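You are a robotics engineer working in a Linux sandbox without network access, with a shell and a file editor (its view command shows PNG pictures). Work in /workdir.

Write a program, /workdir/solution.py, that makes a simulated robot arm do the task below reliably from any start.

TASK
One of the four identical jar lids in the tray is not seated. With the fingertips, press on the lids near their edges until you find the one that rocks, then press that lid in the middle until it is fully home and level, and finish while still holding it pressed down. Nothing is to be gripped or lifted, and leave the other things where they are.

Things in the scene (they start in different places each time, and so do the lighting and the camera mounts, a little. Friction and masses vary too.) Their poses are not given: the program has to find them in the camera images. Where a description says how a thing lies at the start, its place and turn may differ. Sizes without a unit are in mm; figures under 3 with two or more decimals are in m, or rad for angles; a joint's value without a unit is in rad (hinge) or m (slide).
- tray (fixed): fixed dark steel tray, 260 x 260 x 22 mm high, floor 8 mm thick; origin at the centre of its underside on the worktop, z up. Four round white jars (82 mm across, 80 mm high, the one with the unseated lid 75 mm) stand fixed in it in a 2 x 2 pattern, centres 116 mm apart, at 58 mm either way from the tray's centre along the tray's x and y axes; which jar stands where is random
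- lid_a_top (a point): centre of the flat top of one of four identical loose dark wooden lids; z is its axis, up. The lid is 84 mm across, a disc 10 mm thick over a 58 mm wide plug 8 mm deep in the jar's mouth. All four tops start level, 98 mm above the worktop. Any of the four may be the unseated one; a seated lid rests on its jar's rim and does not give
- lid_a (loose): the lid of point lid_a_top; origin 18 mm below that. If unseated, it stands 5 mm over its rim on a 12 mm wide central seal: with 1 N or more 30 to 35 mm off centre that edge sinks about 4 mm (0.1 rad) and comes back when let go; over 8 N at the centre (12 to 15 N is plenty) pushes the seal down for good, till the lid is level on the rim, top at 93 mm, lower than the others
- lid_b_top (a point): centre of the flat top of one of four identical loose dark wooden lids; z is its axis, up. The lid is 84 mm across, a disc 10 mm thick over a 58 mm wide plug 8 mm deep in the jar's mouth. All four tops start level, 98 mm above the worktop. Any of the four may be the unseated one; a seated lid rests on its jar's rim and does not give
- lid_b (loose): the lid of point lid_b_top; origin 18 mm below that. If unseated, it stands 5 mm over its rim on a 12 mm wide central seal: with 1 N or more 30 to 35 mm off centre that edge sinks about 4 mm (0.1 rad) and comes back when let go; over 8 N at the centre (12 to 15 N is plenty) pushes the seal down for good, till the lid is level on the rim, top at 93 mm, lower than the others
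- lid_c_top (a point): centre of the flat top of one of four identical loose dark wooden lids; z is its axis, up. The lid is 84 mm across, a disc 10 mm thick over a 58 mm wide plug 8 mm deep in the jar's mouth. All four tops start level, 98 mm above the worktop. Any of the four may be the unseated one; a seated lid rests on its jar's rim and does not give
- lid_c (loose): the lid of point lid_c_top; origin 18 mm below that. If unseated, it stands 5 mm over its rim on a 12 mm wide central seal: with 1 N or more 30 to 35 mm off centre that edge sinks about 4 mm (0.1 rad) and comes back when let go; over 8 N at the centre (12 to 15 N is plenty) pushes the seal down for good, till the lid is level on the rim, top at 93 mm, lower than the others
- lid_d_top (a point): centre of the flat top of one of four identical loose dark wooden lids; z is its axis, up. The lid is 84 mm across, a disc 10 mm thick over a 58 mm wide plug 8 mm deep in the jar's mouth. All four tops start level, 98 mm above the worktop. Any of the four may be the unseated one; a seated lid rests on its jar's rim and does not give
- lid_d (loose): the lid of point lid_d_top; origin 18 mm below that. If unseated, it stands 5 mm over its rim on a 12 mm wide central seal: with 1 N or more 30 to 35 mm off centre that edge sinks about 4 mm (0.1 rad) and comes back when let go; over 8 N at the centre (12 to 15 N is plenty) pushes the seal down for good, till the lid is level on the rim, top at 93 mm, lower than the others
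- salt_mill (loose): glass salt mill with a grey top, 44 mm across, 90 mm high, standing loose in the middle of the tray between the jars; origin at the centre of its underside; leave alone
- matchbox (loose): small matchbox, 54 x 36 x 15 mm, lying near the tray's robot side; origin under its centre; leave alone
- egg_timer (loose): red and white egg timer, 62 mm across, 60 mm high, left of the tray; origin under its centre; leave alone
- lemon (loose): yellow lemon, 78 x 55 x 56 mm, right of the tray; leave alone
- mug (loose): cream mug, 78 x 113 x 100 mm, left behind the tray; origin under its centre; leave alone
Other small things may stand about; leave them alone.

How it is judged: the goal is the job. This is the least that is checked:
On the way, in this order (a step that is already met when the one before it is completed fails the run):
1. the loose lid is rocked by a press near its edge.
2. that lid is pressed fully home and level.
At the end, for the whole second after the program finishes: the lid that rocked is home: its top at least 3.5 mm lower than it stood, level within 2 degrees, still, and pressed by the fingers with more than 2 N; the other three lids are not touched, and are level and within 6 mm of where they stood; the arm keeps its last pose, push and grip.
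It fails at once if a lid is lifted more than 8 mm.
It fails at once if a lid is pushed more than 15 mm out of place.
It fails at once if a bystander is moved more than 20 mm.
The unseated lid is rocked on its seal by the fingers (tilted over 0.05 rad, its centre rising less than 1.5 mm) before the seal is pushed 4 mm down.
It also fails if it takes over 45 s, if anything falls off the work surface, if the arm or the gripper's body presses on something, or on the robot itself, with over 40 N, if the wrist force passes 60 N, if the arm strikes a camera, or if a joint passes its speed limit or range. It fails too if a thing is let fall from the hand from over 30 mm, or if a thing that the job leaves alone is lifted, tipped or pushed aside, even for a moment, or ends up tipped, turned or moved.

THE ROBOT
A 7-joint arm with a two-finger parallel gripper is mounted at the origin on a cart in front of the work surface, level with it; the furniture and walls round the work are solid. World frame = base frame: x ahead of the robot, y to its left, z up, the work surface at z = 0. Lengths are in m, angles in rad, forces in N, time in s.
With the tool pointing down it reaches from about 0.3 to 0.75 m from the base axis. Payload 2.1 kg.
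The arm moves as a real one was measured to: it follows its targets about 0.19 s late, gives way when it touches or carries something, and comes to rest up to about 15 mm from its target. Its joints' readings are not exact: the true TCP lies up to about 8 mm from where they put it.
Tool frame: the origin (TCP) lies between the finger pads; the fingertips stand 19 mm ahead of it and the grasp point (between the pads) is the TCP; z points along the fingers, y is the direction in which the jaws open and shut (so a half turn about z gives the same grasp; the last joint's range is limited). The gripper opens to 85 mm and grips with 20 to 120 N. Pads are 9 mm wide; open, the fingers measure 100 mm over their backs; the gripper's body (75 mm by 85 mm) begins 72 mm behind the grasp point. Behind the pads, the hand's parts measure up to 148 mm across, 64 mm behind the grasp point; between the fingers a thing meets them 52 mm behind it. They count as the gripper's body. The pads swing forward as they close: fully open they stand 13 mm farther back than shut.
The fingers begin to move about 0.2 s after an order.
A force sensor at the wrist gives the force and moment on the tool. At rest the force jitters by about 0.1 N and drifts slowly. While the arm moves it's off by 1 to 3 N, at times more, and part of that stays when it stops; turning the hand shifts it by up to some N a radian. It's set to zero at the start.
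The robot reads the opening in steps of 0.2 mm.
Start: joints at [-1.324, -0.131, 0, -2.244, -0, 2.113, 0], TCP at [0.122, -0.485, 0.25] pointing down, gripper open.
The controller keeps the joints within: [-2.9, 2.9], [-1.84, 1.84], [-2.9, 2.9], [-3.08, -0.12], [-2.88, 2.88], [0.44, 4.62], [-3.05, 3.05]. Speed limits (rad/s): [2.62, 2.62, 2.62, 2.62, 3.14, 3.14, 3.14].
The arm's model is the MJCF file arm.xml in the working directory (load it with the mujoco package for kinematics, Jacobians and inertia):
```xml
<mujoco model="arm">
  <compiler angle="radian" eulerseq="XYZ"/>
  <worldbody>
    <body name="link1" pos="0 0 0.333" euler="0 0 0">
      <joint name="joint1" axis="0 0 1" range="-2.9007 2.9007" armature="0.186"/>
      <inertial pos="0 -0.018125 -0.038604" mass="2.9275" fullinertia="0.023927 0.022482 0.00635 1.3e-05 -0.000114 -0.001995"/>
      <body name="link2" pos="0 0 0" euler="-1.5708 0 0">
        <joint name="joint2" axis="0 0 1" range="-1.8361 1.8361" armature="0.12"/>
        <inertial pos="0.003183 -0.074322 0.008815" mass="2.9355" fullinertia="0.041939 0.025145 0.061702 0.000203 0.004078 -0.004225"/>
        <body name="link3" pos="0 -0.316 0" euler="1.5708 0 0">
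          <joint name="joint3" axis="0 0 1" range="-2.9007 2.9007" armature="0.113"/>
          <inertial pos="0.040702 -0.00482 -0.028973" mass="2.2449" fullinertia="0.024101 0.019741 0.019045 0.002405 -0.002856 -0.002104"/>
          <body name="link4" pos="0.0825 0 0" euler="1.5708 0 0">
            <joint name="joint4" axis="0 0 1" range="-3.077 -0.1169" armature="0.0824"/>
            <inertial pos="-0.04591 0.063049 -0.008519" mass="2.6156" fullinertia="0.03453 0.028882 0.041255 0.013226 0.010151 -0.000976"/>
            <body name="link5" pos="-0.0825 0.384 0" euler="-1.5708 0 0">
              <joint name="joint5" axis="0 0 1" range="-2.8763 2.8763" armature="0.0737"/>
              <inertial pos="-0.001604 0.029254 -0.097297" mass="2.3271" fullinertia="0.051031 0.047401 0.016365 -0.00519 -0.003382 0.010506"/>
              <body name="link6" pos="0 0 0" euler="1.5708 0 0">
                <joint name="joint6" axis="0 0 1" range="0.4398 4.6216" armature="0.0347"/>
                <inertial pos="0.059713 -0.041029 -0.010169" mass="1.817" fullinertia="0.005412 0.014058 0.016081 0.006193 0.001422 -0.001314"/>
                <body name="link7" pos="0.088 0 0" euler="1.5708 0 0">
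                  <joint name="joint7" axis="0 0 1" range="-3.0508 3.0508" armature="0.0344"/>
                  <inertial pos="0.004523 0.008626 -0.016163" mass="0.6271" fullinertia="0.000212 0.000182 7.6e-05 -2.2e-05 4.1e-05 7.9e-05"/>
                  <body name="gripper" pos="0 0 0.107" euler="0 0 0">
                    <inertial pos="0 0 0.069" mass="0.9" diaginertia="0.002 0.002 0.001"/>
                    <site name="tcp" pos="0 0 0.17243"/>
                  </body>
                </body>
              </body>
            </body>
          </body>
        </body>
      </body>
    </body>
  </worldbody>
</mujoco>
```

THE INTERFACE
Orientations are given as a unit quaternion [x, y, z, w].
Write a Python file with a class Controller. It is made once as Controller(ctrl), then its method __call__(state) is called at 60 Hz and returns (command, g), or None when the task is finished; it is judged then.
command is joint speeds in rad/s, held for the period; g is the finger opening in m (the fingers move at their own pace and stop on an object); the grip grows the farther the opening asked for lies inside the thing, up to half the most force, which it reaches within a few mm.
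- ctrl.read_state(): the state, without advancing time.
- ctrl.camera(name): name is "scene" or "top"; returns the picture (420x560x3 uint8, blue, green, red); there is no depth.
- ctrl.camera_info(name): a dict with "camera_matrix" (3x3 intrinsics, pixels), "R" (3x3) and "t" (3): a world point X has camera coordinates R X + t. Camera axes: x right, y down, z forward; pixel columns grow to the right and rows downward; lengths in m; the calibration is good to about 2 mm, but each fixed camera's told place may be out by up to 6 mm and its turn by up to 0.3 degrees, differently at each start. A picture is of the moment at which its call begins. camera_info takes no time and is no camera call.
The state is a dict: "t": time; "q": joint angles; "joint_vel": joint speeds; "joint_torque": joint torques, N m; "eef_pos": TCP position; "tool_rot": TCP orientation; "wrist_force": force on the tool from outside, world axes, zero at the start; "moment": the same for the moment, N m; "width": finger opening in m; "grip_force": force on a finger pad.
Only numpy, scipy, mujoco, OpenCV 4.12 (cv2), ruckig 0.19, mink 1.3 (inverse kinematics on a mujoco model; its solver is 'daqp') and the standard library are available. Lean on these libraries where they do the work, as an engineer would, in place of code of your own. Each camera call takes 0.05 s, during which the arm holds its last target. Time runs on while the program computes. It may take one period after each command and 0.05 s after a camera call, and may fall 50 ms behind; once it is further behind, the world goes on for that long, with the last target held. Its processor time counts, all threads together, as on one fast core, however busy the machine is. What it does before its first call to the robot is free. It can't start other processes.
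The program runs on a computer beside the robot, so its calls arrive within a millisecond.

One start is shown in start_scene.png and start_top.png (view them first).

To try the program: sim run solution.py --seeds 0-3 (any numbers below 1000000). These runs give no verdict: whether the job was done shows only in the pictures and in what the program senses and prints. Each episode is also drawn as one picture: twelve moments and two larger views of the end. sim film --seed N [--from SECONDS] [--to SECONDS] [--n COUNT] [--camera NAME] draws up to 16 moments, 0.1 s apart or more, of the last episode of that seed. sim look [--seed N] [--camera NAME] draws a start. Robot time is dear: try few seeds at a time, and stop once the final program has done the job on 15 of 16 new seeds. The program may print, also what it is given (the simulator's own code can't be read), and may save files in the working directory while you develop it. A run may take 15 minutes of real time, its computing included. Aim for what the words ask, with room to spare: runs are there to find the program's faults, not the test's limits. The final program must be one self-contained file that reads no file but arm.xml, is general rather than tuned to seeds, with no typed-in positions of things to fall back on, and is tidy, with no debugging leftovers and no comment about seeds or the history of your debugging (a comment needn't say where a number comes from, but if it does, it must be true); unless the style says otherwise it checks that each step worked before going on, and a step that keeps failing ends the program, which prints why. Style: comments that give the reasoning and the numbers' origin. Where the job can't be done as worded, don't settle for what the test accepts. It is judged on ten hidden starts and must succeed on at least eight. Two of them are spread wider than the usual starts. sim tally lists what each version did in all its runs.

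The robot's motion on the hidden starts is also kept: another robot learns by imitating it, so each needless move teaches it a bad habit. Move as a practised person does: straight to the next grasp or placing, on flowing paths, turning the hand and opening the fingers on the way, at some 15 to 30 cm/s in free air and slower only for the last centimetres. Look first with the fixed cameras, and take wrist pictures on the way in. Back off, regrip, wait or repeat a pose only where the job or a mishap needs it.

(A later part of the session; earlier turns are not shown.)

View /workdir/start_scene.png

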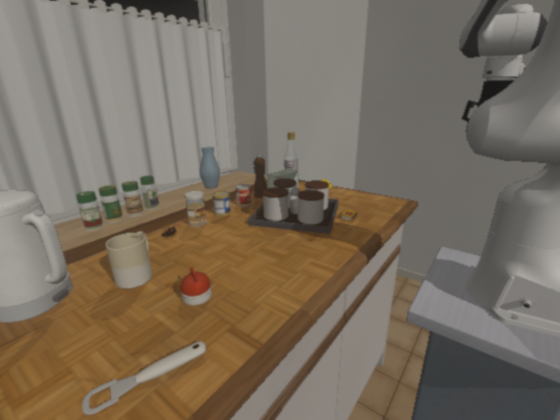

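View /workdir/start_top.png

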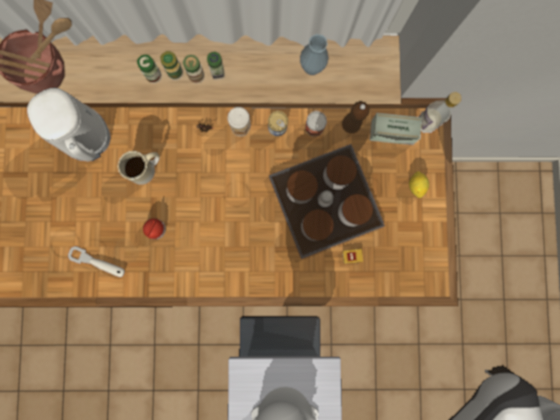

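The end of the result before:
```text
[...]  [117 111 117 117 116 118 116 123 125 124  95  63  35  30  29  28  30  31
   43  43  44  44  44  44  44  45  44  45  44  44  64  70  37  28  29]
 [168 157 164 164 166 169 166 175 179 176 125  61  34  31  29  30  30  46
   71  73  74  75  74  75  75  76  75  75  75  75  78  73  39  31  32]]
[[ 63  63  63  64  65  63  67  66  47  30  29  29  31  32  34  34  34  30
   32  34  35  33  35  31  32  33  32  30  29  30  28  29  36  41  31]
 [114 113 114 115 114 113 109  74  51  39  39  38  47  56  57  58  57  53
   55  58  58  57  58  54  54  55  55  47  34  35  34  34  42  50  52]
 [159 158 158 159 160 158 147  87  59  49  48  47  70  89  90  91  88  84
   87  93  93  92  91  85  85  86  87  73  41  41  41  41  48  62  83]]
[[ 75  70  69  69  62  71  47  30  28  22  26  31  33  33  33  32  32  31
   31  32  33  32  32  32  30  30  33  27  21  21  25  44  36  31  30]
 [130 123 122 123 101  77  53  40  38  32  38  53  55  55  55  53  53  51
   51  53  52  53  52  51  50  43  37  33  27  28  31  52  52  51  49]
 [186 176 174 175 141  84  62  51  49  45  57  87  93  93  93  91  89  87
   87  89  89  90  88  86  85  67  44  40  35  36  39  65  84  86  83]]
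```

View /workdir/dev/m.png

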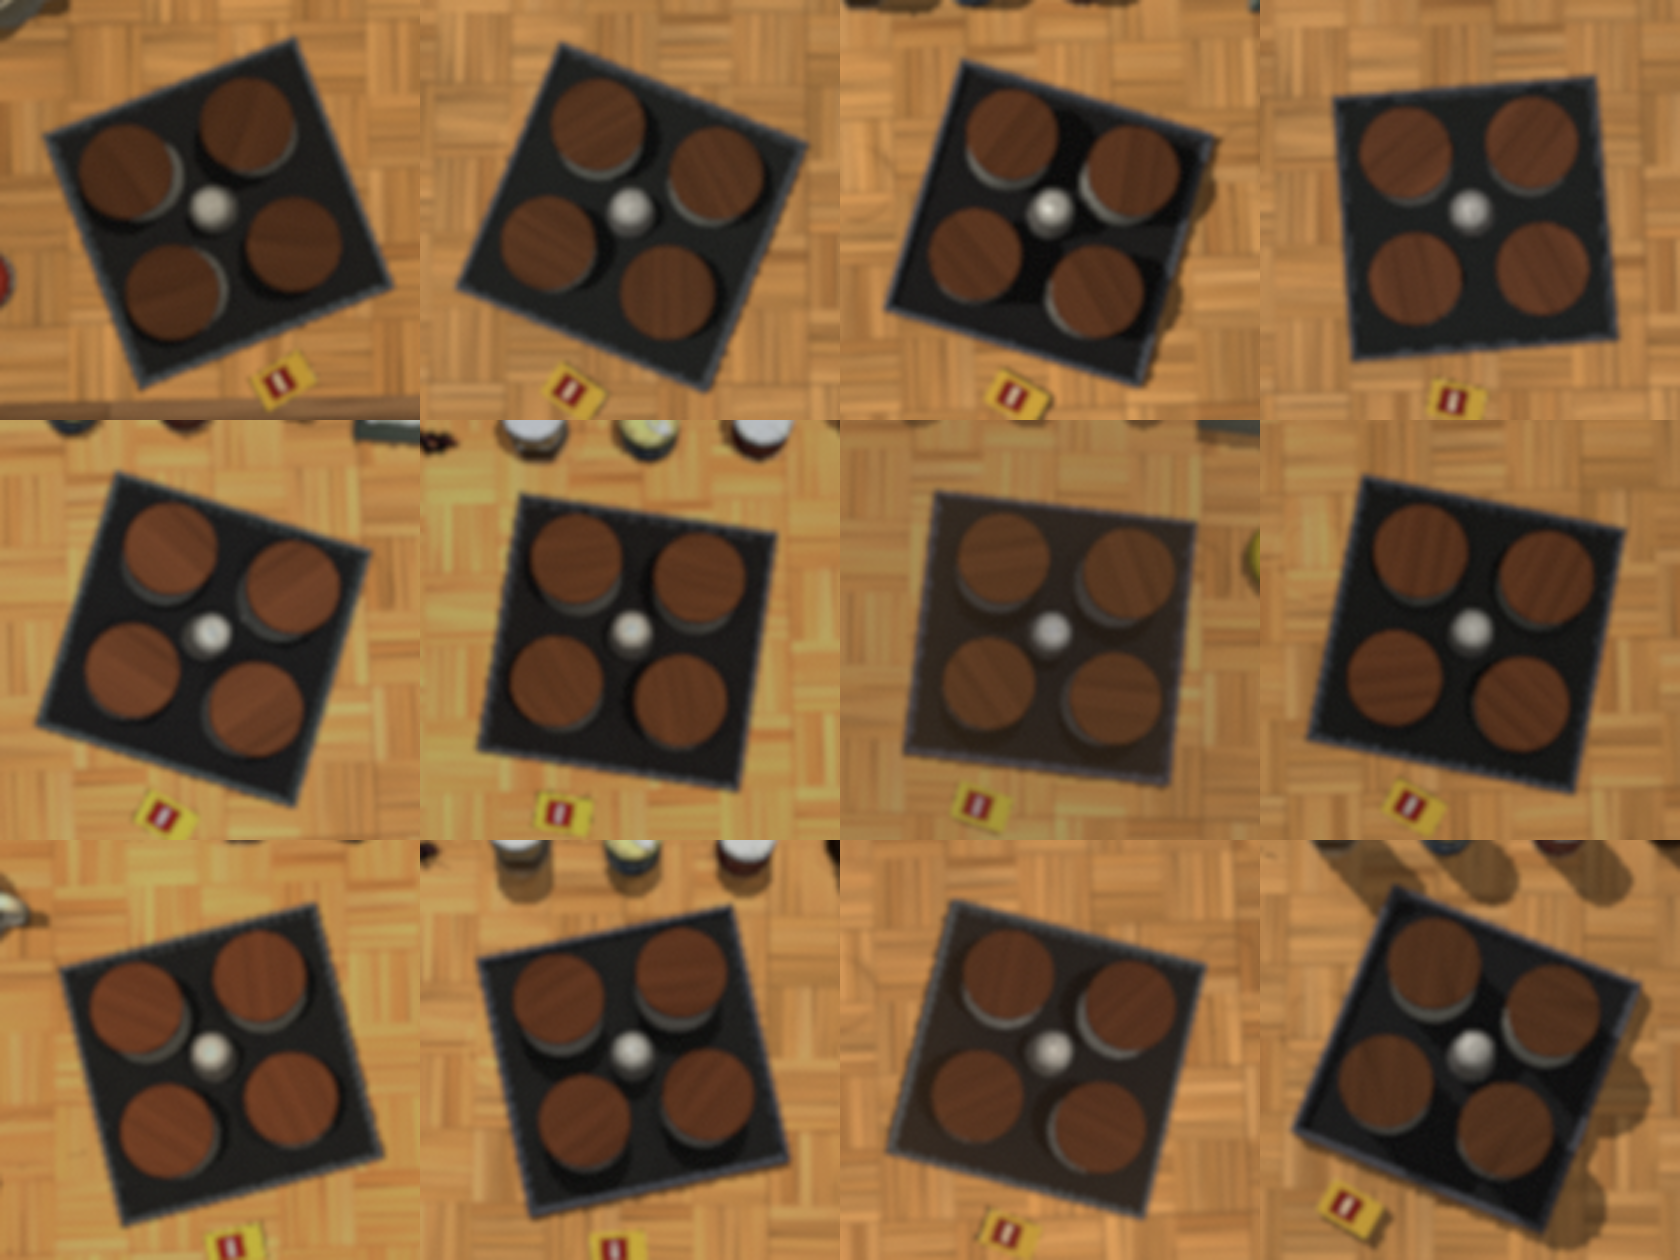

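```bash
cd /workdir; cat > dev/vis.py <<'E'
import cv2, numpy as np
from scipy.ndimage import map_coordinates
from scipy.optimize import least_squares
LID_RADIUS=0.042; LID_TOP=0.098; JAR_OFFSET=0.058
CORNERS=np.array([[1,1],[-1,1],[-1,-1],[1,-1]])
def rot2(a):
    return np.array([[np.cos(a),-np.sin(a)],[np.sin(a),np.cos(a)]])
def project(info,p):
    h=(p@info["R"].T+info["t"])@info["camera_matrix"].T
    return h[...,:2]/h[...,2:]
def sample(image,info,xy,z):
    uv=project(info,np.concatenate([xy,np.full(xy.shape[:-1]+(1,),z)],-1))
    return map_coordinates(image,[uv[...,1],uv[...,0]],order=1,mode="nearest")
def lid_centres(pose):
    return pose[:2]+JAR_OFFSET*CORNERS@rot2(pose[2]).T
def find_tray(picture,info):
    red=picture[...,2].astype(np.float32)-picture[...,0]
    cell=0.003
    xs,ys=np.arange(0.15,0.9,cell),np.arange(-0.65,0.65,cell)
    plan=sample(red,info,np.stack(np.meshgrid(xs,ys,indexing="ij"),-1),LID_TOP)
    plan=cv2.GaussianBlur(plan,(0,0),0.8)
    grad=np.array(np.gradient(plan)); grad/=np.hypot(*grad)+3.0
    k=np.mgrid[-16:17,-16:17]*cell; r=np.hypot(*k)+1e-9
    ring=np.exp(-0.5*((r-LID_RADIUS)/cell)**2); ring/=ring.sum()
    disc=sum(cv2.filter2D(g,-1,(-ring*c/r).astype(np.float32)) for g,c in zip(grad,k))
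    best=(-1,None)
    for yaw in np.radians(np.arange(-45,45,2.0)):
        shifts=np.rint(lid_centres(np.array([0,0,yaw]))/cell).astype(int)
        score=np.min([np.roll(disc,-s,(0,1)) for s in shifts],0)
        i,j=np.unravel_index(score.argmax(),score.shape)
        if score[i,j]>best[0]: best=(score[i,j],np.array([xs[i],ys[j],yaw]))
    score,pose=best
    a=np.linspace(0,2*np.pi,48,endpoint=False); rays=np.stack([np.cos(a),np.sin(a)],-1)
    radii=LID_RADIUS+np.linspace(-0.006,0.006,25)
    for _ in range(2):
        c=lid_centres(pose)
        prof=sample(red,info,c[:,None,None]+rays[:,None]*radii[:,None],LID_TOP)
        fall=np.maximum(-np.gradient(prof,axis=-1),0)**2+1e-9
        edge=c[:,None]+rays*((fall*radii).sum(-1)/fall.sum(-1))[...,None]
        fit=least_squares(lambda p:(np.linalg.norm(edge-lid_centres(p)[:,None],axis=-1)-p[3]).ravel(),[*pose,LID_RADIUS],loss="soft_l1",f_scale=0.0005)
        pose=fit.x[:3]
    return pose,score,fit.x[3],np.std(fit.fun)
E
cat > dev/t1.py <<'E'
import glob,pickle,time,sys
from vis import *
D=[pickle.load(open(f,'rb')) for f in sorted(glob.glob('dev/grab_*.pkl'))]
out=[]
for d in D:
    t=time.time();r=find_tray(*d['top']);print(r,time.time()-t)
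    im,info=d['scene'];c=project(info,np.r_[r[0][:2],0.07]).astype(int)
    big=cv2.resize(im[c[1]-40:c[1]+40,c[0]-60:c[0]+60],None,fx=5,fy=5,interpolation=cv2.INTER_CUBIC)
    for l in lid_centres(r[0]):
        for a in np.linspace(0,6.28,30):
            u=(project(info,np.r_[l+.042*np.array([np.cos(a),np.sin(a)]),.098])-[c[0]-60,c[1]-40]+.5)*5-.5
            cv2.circle(big,tuple(np.rint(u).astype(int).tolist()),1,(0,255,0),-1)
    out.append(big)
cv2.imwrite('dev/m.png',np.vstack([np.hstack(out[i:i+3]) for i in (0,3,6,9)]))
E
python dev/t1.py
```

View /workdir/dev/m.png

```text
(array([0.49569952, 0.17981629, 0.35815399]), np.float32(0.7478714), np.float64(0.041912584620989506), np.float64(0.00041040253620824055)) 0.14687609672546387
(array([ 0.55785368,  0.05409017, -0.3919085 ]), np.float32(0.7671853), np.float64(0.04207053151865423), np.float64(0.00045126264700273716)) 0.10633087158203125
(array([ 0.57972377, -0.0464556 , -0.32690431]), np.float32(0.77608705), np.float64(0.042227818707468945), np.float64(0.0005913415632645354)) 0.10747361183166504
(array([0.5611047 , 0.0449594 , 0.06775344]), np.float32(0.78261364), np.float64(0.042236400916699224), np.float64(0.00030244625465971194)) 0.09614849090576172
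(array([ 0.58154395, -0.09791949, -0.3398507 ]), np.float32(0.78938663), np.float64(0.042076720653935654), np.float64(0.0003842786621865538)) 0.09089946746826172
(array([ 0.6097714 ,  0.04428358, -0.17469475]), np.float32(0.7812835), np.float64(0.042123307254557374), np.float64(0.00038981613472667385)) 0.10360836982727051
(array([ 0.56984325, -0.11239645, -0.09787213]), np.float32(0.7244605), np.float64(0.04187161720795315), np.float64(0.0002663902751479204)) 0.1077880859375
(array([ 0.54618255, -0.00127737, -0.21644388]), np.float32(0.79226327), np.float64(0.04236828928881153), np.float64(0.0002868925297468882)) 0.1060185432434082
(array([0.57361585, 0.15320902, 0.22834154]), np.float32(0.813409), np.float64(0.04223995560008085), np.float64(0.0003557813022722592)) 0.10628485679626465
(array([0.61431945, 0.02084829, 0.21952211]), np.float32(0.77435064), np.float64(0.041994581199814675), np.float64(0.00030860097551929807)) 0.1029510498046875
(array([ 0.54939812, -0.06314117, -0.28173669]), np.float32(0.7375781), np.float64(0.04158482511104452), np.float64(0.00036881957936190854)) 0.1093895435333252
(array([ 0.58487163, -0.00265361, -0.37659515]), np.float32(0.76616424), np.float64(0.0419593028484244), np.float64(0.000462500487625038)) 0.10607481002807617
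```

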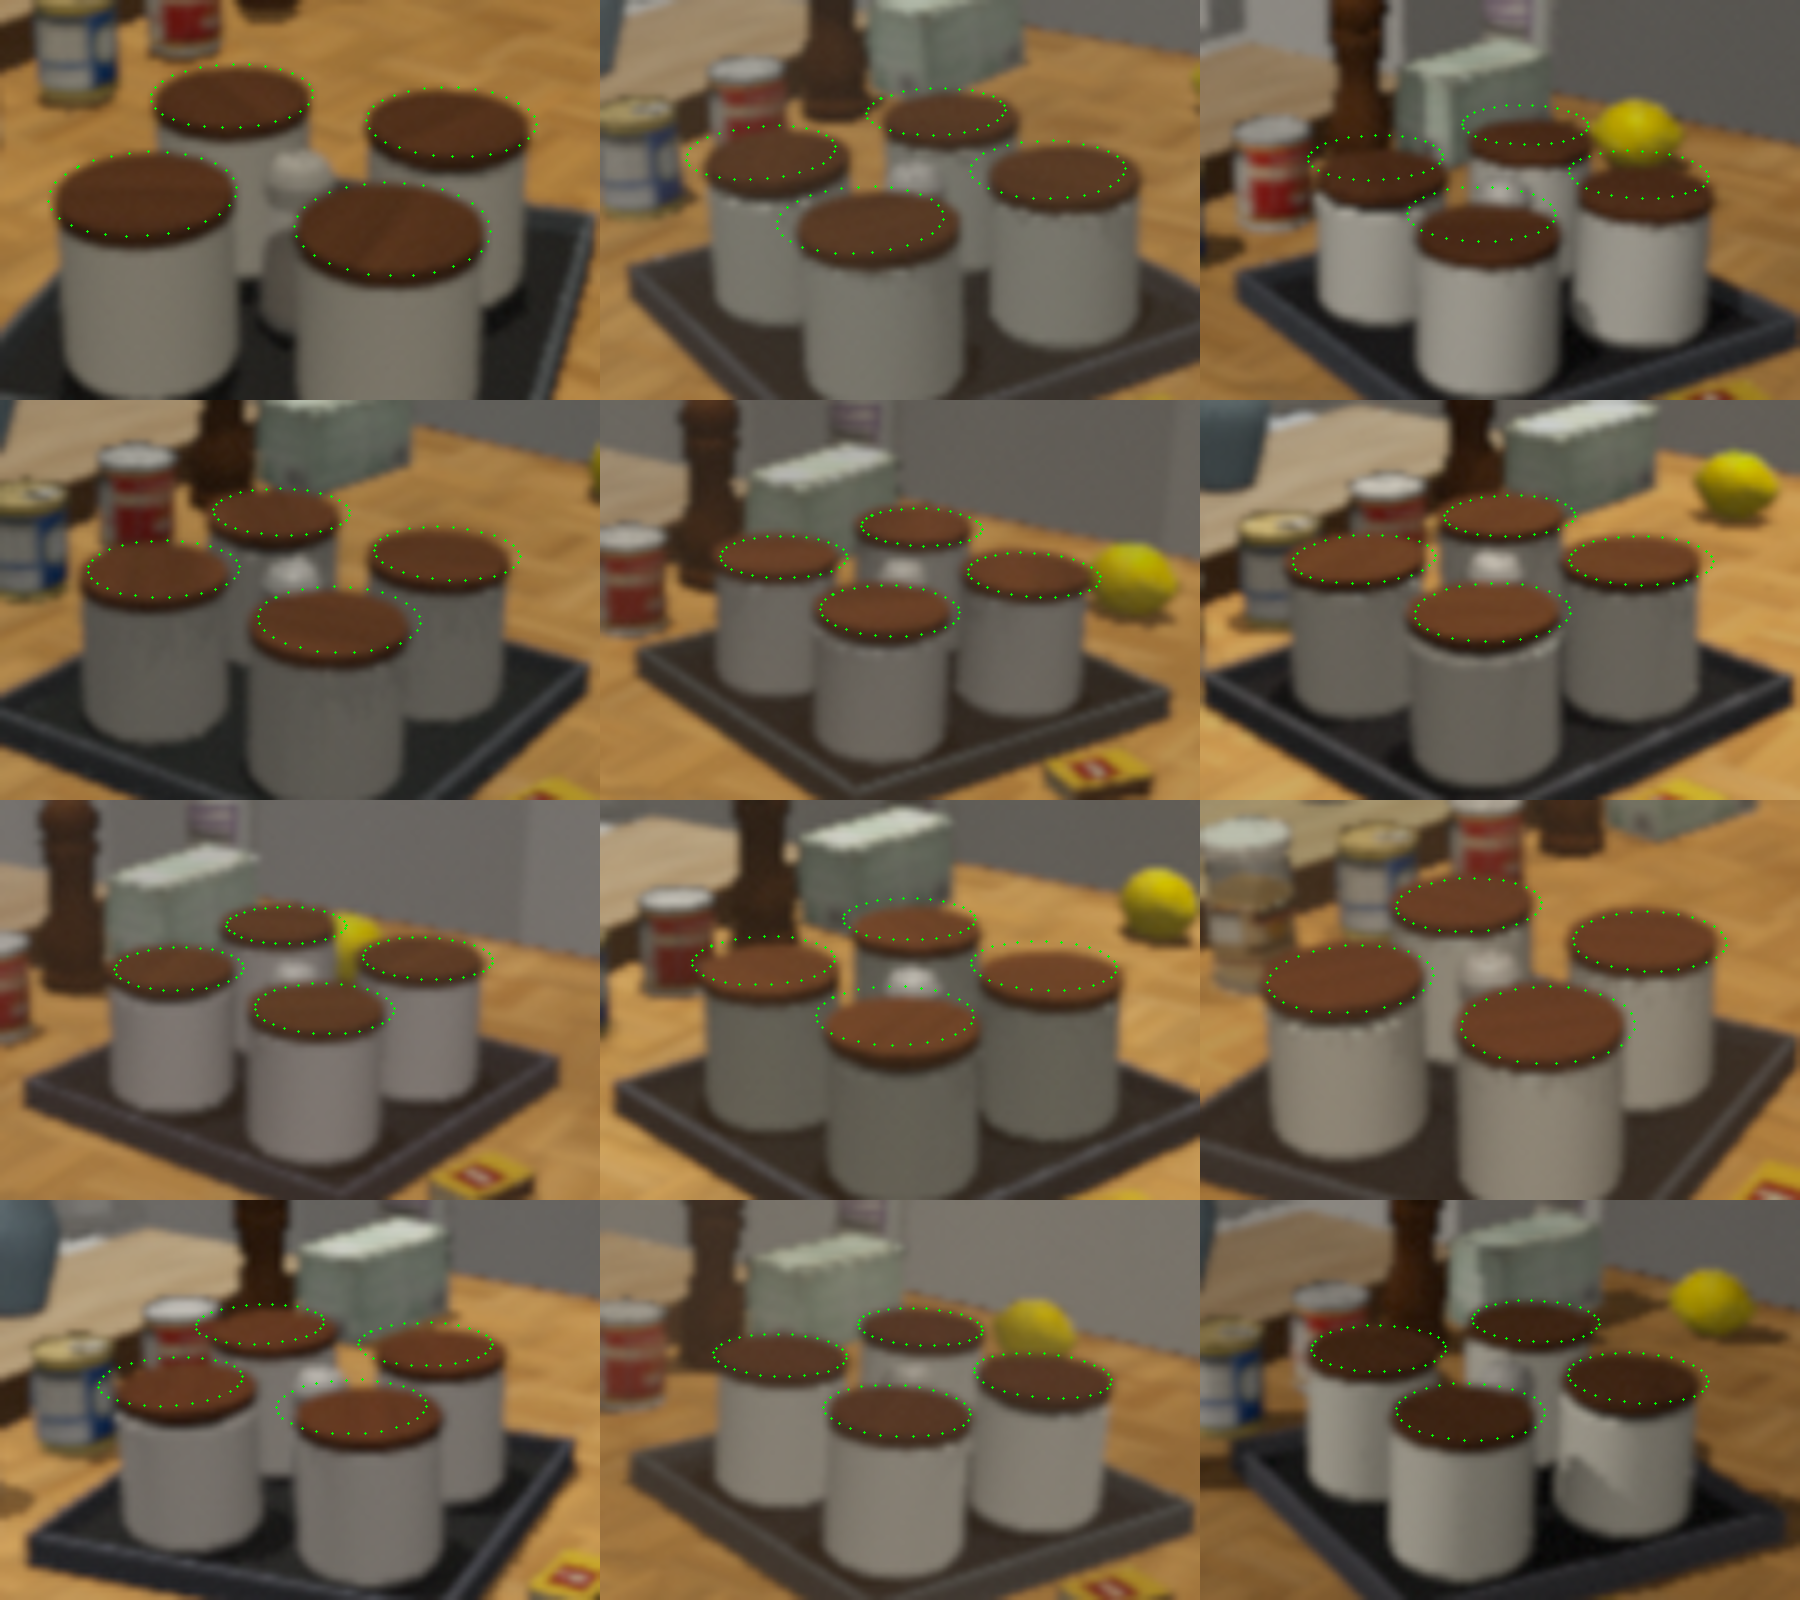

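```bash
cd /workdir; cat dev/vis.py > dev/exp1.py; cat >> dev/exp1.py <<'E'
import mujoco, pickle, time
from scipy.spatial.transform import Rotation as Ro
DT=1/60
class Controller:
    def __init__(s,ctrl):
        s.m=mujoco.MjModel.from_xml_path('arm.xml'); s.d=mujoco.MjData(s.m); s.ctrl=ctrl
        s.pose=find_tray(ctrl.camera('top'),ctrl.camera_info('top'))[0]
        s.st=ctrl.read_state(); s.qt=s.st['q'].copy(); s.log=[]; s.pics=[]; s.g=s.run(); s.tag=''
    def step(s,x,yaw):
        R=Ro.from_euler('xz',[np.pi,yaw]); q=s.qt.copy()
        for _ in range(2):
            s.d.qpos[:]=q; mujoco.mj_kinematics(s.m,s.d); mujoco.mj_comPos(s.m,s.d)
            J=np.zeros((6,7)); mujoco.mj_jacSite(s.m,s.d,J[:3],J[3:],0)
            e=np.r_[x-s.d.site_xpos[0],(R*Ro.from_matrix(s.d.site_xmat[0].reshape(3,3)).inv()).as_rotvec()]
            q+=np.linalg.lstsq(J,e,rcond=None)[0]
        v=(q-s.qt)/DT; s.qt=q; s.x=x.copy(); s.yaw=yaw
        s.log.append(dict(s.st,x=x.copy(),qt=q.copy(),tag=s.tag,yaw=yaw))
        return v,0.0
    def move(s,x,yaw,T):
        x0,y0=s.x,s.yaw;n=int(T/DT)
        for i in range(1,n+1):
            u=i/n;u=u**3*(10-15*u+6*u*u)
            yield s.step(x0+(x-x0)*u,y0+(yaw-y0)*u)
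    def pic(s):
        s.pics.append((s.tag,s.st,s.ctrl.camera('scene'),s.ctrl.camera('top')))
    def run(s):
        s.x=s.st['eef_pos']; s.yaw=Ro.from_quat(s.st['tool_rot']).as_euler('xyz')[2]
        s.pic()
        C=lid_centres(s.pose); R=rot2(s.pose[2]); yaw=s.pose[2]
        for k,i in enumerate([2,1,0,3]):
            p=C[i]-R@np.array([0,0.033*CORNERS[i][1]])
            s.tag=f'mv{k}'
            yield from s.move(np.r_[p,0.145],yaw,2.8 if k==0 else 0.9)
            yield from s.move(s.x,yaw,0.5)
            s.pic()
            corr=np.r_[p-s.st['eef_pos'][:2],0]
            print(k,'rest err',(s.st['eef_pos']-s.x)*1e3)
            s.tag=f'dn{k}';f0=s.st['wrist_force'][2]
            while s.st['wrist_force'][2]-f0<5 and s.st['eef_pos'][2]>0.1:
                yield s.step(s.x+[0,0,-0.015*DT]+np.r_[p-s.st['eef_pos'][:2],0]*2*DT,yaw)
            s.tag=f'hold{k}'
            yield from s.move(s.x,yaw,0.5)
            s.pic()
            print(k,'press',(s.st['eef_pos']-np.r_[p,0.117])*1e3,s.st['wrist_force'],s.st['moment'])
            s.tag=f'up{k}'
            yield from s.move(np.r_[s.x[:2],0.145],yaw,0.8)
    def __call__(s,st):
        s.st=st; r=next(s.g,None)
        if r is None: pickle.dump((s.pose,s.log,s.pics,s.ctrl.camera_info('scene'),s.ctrl.camera_info('top')),open(f'/workdir/dev/e1_{s.pose[1]*1e3:.0f}.pkl','wb'))
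        return r
E
sim run dev/exp1.py --seeds 0-1; ls dev pics; python -c "import matplotlib"
```

```text
seed 0: ran (23.33 s, 0.1 s of it while the program computed)
  peaks (forces smoothed over 0.04 s; joint_speed as a share of its limit): {'wrist_N': 8.09, 'joint_speed': 0.26}
  printed:
    0 rest err [-6.0847137  -2.78504018 -1.35624253]
    0 press [1.52866361 1.58187017 2.84365184] [-5.58991101 -0.26867793  7.3696748 ] [0.14853718 1.18378372 0.02867396]
    1 rest err [-2.61865446 -0.3671161  -2.21384306]
    1 press [-0.12591059 -0.02827557  2.97619065] [-6.09435369 -1.21999763  6.44526988] [-0.19746028  1.33315043  0.04134235]
    2 rest err [-3.44343931  2.69917762 -2.19628902]
    2 press [-0.55451435 -1.76955452 -0.39607518] [-5.55846447 -1.76987526  6.92174311] [-0.30932465  1.21841353  0.05037161]
    3 rest err [ 3.52573709 -1.380373   -4.88686126]
    3 press [-2.3288348   0.04565916  3.23781389] [-4.38210635 -0.39963273  5.70211467] [0.05732232 0.88010392 0.02376643]
seed 1: ran (23.32 s, 0.11 s of it while the program computed)
  peaks (forces smoothed over 0.04 s; joint_speed as a share of its limit): {'wrist_N': 11.23, 'joint_speed': 0.34}
  printed:
    0 rest err [-5.59570316 -2.72771099 -1.36318419]
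    0 press [ 2.27907593  1.91171126 -2.16900591] [-1.89865412  3.63623818  4.92216044] [0.45021021 0.62592219 0.01278601]
    1 rest err [ 5.63389915  0.77673906 -3.63422275]
    1 press [-1.55894551  1.32923824  2.73784987] [-4.97849118  2.36507879  9.84877142] [0.08883446 1.7639168  0.0507341 ]
    2 rest err [-3.18491942  0.26806193 -2.52596922]
    2 press [-0.68367515 -0.68745516  3.24293371] [-3.03573797  0.85584103  4.91217977] [-0.42028016  1.03389834  0.04625565]
    3 rest err [ 6.84399296  2.03702497 -5.49602693]
    3 press [-3.1860872  -0.43068152  3.0288892 ] [-2.4525304   1.42404154  5.48315073] [-0.24269056  0.86885713  0.03283178]
seed 0 drawn, picture: /workdir/pics/film_14_0.png
seed 1 drawn, picture: /workdir/pics/film_14_1.png
2 run
dev:
e1_180.pkl
e1_54.pkl
exp1.py
grab.py
grab_1799217290975397497.pkl
grab_1799217291056849891.pkl
grab_1799217310835540846.pkl
grab_1799217310930844057.pkl
grab_1799217312066667878.pkl
grab_1799217312181987748.pkl
grab_1799217320366492633.pkl
grab_1799217320699595785.pkl
grab_1799217321531632133.pkl
grab_1799217321866539041.pkl
grab_1799217329121906335.pkl
grab_1799217330682628730.pkl
look.py
m.png
m_scene.png
m_top.png
mont.py
t1.py
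vis.py

pics:
film_14_0.png
film_14_1.png
Traceback (most recent call last):
  File "<string>", line 1, in <module>
    import matplotlib
ModuleNotFoundError: No module named 'matplotlib'
```

View /workdir/pics/film_14_0.png

```bash
cd /workdir; cat > dev/plot.py <<'E'
import cv2,numpy as np
COL=[(0,0,220),(0,160,0),(220,0,0),(0,0,0),(200,0,200),(0,160,200),(160,160,0)]
def panel(t,Y,title,W=1700,H=260,lim=None):
    Y=np.array(Y).reshape(len(t),-1);im=np.full((H,W,3),255,np.uint8)
    lo,hi=lim or (Y.min(),Y.max())
    X=lambda v:50+(v-t[0])/(t[-1]-t[0])*(W-60);Z=lambda v:H-15-(v-lo)/(hi-lo+1e-9)*(H-30)
    st=10**np.floor(np.log10((hi-lo)/3+1e-9)); st*=5 if (hi-lo)/st>20 else 2 if (hi-lo)/st>10 else 1
    for v in np.arange(np.ceil(lo/st)*st,hi,st):
        cv2.line(im,(50,int(Z(v))),(W,int(Z(v))),(225,)*3);cv2.putText(im,f'{v:.3g}',(2,int(Z(v))+4),0,.4,(0,0,0))
    for v in np.arange(np.ceil(t[0]),t[-1]):
        cv2.line(im,(int(X(v)),0),(int(X(v)),H),(225,)*3);cv2.putText(im,f'{v:.0f}',(int(X(v)),H-2),0,.4,(0,0,0))
    for k in range(Y.shape[1]):
        cv2.polylines(im,[np.c_[X(t),np.clip(Z(Y[:,k]),-5,H+5)].astype(np.int32)],False,COL[k],1,cv2.LINE_AA)
    cv2.putText(im,title,(60,14),0,.5,(0,0,0));return im
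E
cat > dev/p1.py <<'E'
import pickle,sys
from plot import *
out=[]
for f in sys.argv[1:]:
    pose,L,pics,*_=pickle.load(open(f,'rb'))
    A=lambda k:np.array([l[k] for l in L]);t=A('t')
    out+=[panel(t,np.c_[A('eef_pos')[:,2],A('x')[:,2]]*1e3,'z',lim=(100,150)),panel(t,A('wrist_force'),'F'),panel(t,(A('eef_pos')-A('x'))*1e3,'err',lim=(-20,20))]
cv2.imwrite('dev/m.png',np.vstack(out))
E
python dev/p1.py dev/e1_180.pkl dev/e1_54.pkl
```

View /workdir/dev/m.png

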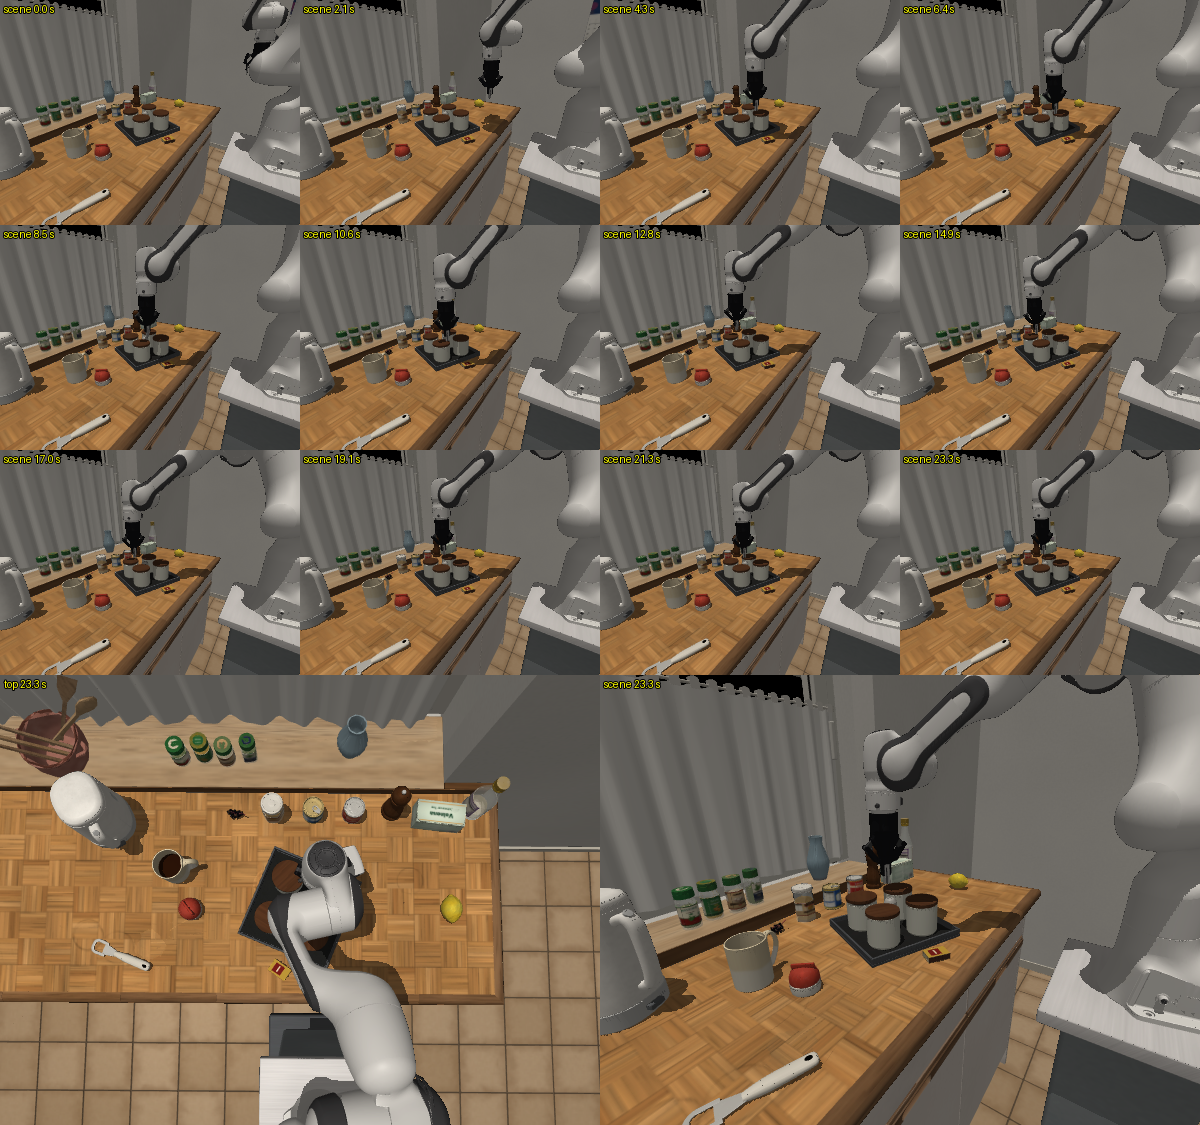

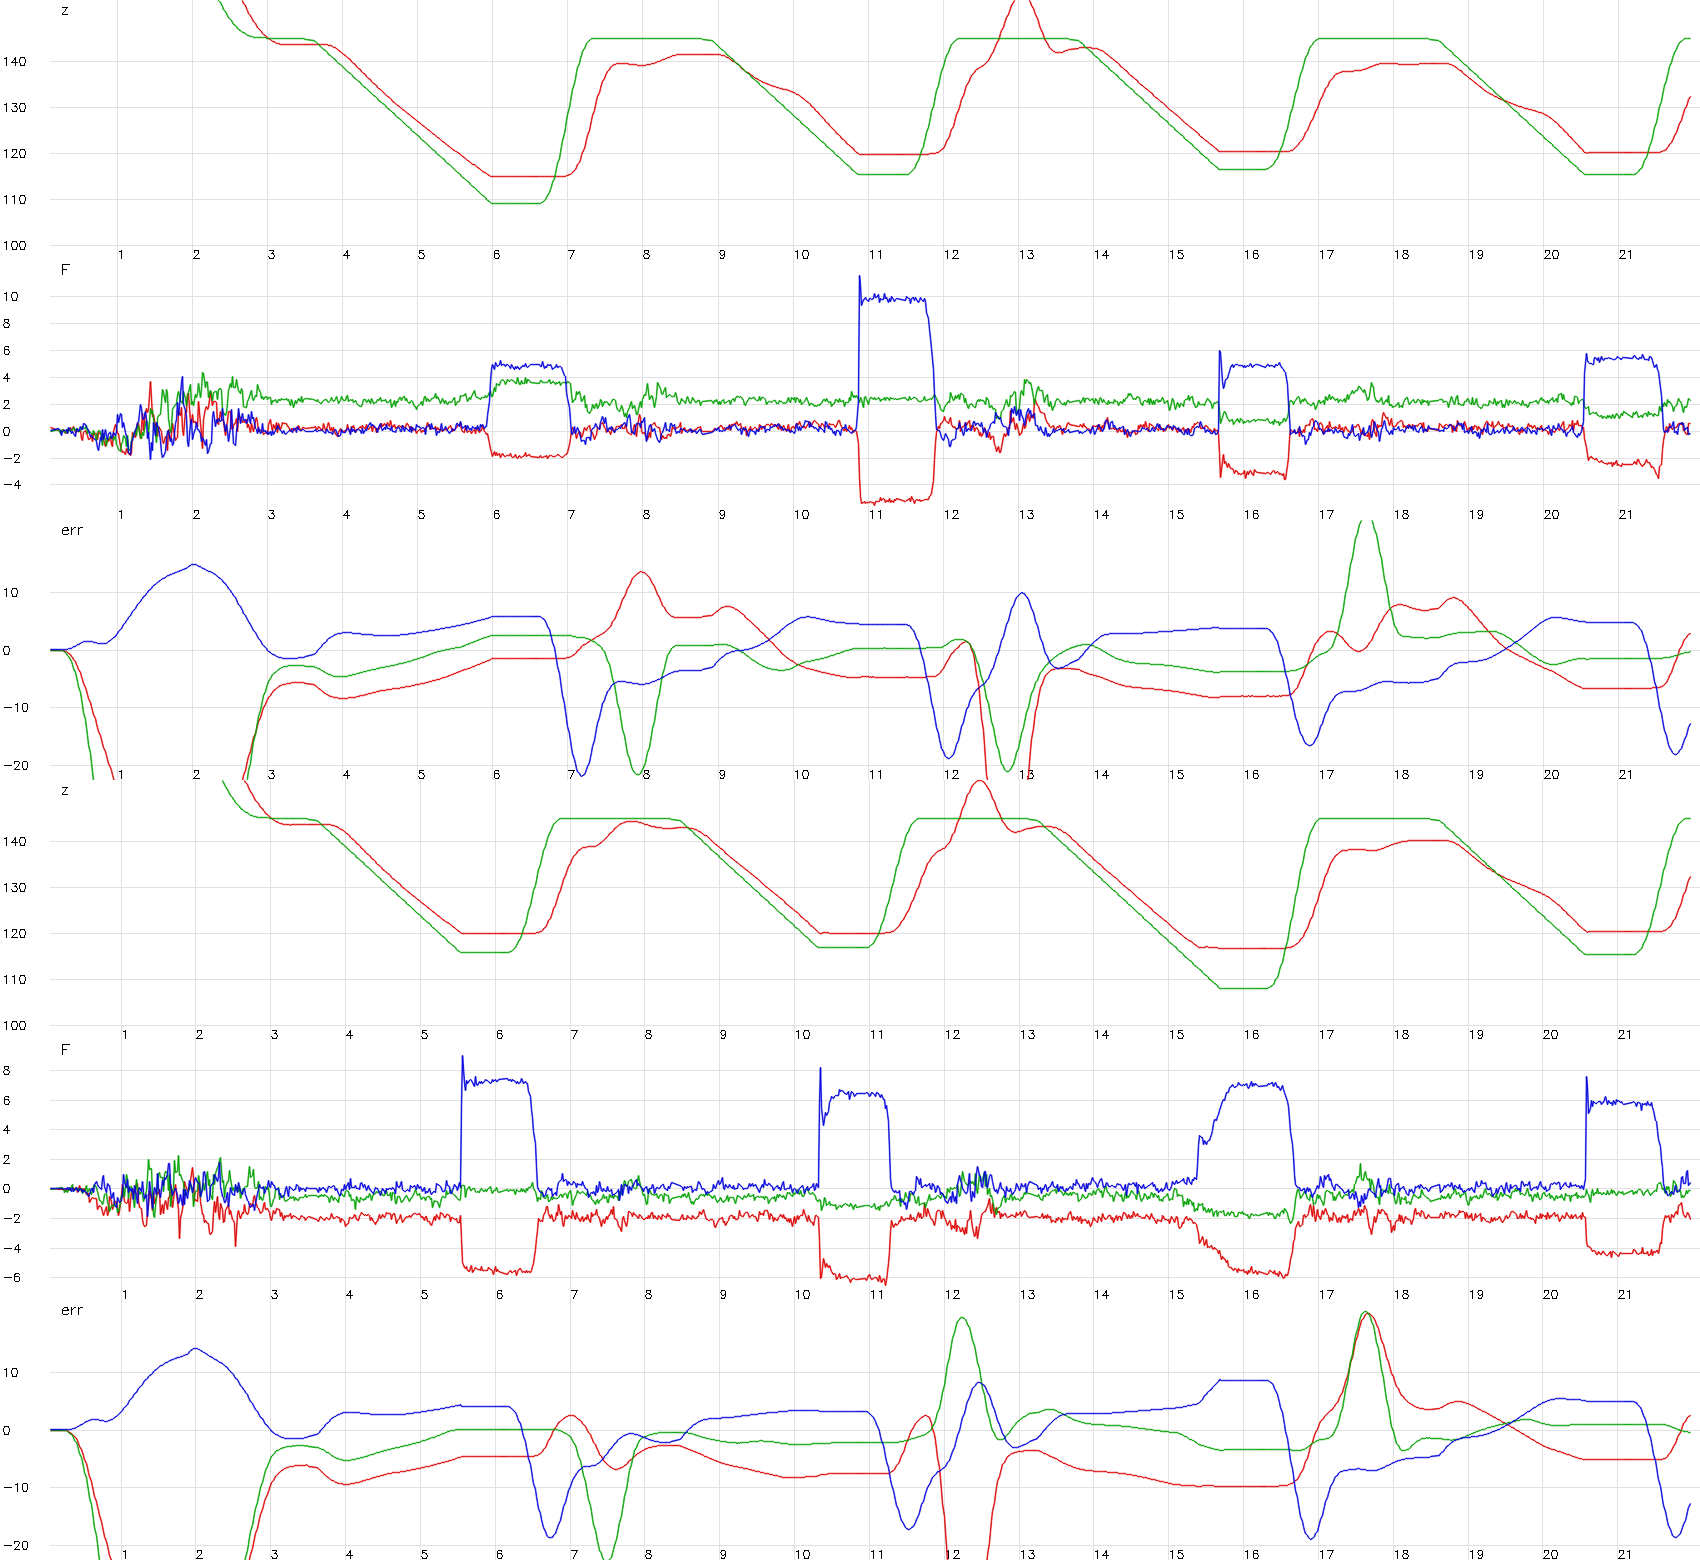

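```bash
cd /workdir; cat > dev/p2.py <<'E'
import pickle,sys
from vis import *
rows=[];tops=[]
for f in sys.argv[1:]:
    pose,L,pics,si,ti=pickle.load(open(f,'rb'))
    c=project(si,np.r_[pose[:2],0.11]).astype(int);r=[];r2=[]
    for tag,st,sc,tp in pics:
        if tag[:4]!='hold':continue
        cr=lambda im:cv2.resize(im[c[1]-35:c[1]+35,c[0]-48:c[0]+48],None,fx=5,fy=5,interpolation=cv2.INTER_CUBIC)
        r.append(cv2.convertScaleAbs(cr(sc),alpha=1.6));r2.append(cv2.convertScaleAbs(cv2.absdiff(cr(sc),cr(pics[0][2])),alpha=4))
        u=project(ti,st['eef_pos']+[0,0,.36]);k=u.astype(int)
        b=cv2.resize(tp[k[1]-35:k[1]+35,k[0]-48:k[0]+48],None,fx=5,fy=5,interpolation=cv2.INTER_CUBIC)
        cv2.circle(b,tuple(((u-k+[48.5,35.5])*5).astype(int).tolist()),2,(0,0,255),-1);tops.append(b)
    rows+=[np.hstack(r),np.hstack(r2),np.hstack(tops[-4:])]
cv2.imwrite('dev/m.png',np.vstack(rows))
E
python dev/p2.py dev/e1_180.pkl dev/e1_54.pkl
```

View /workdir/dev/m.png

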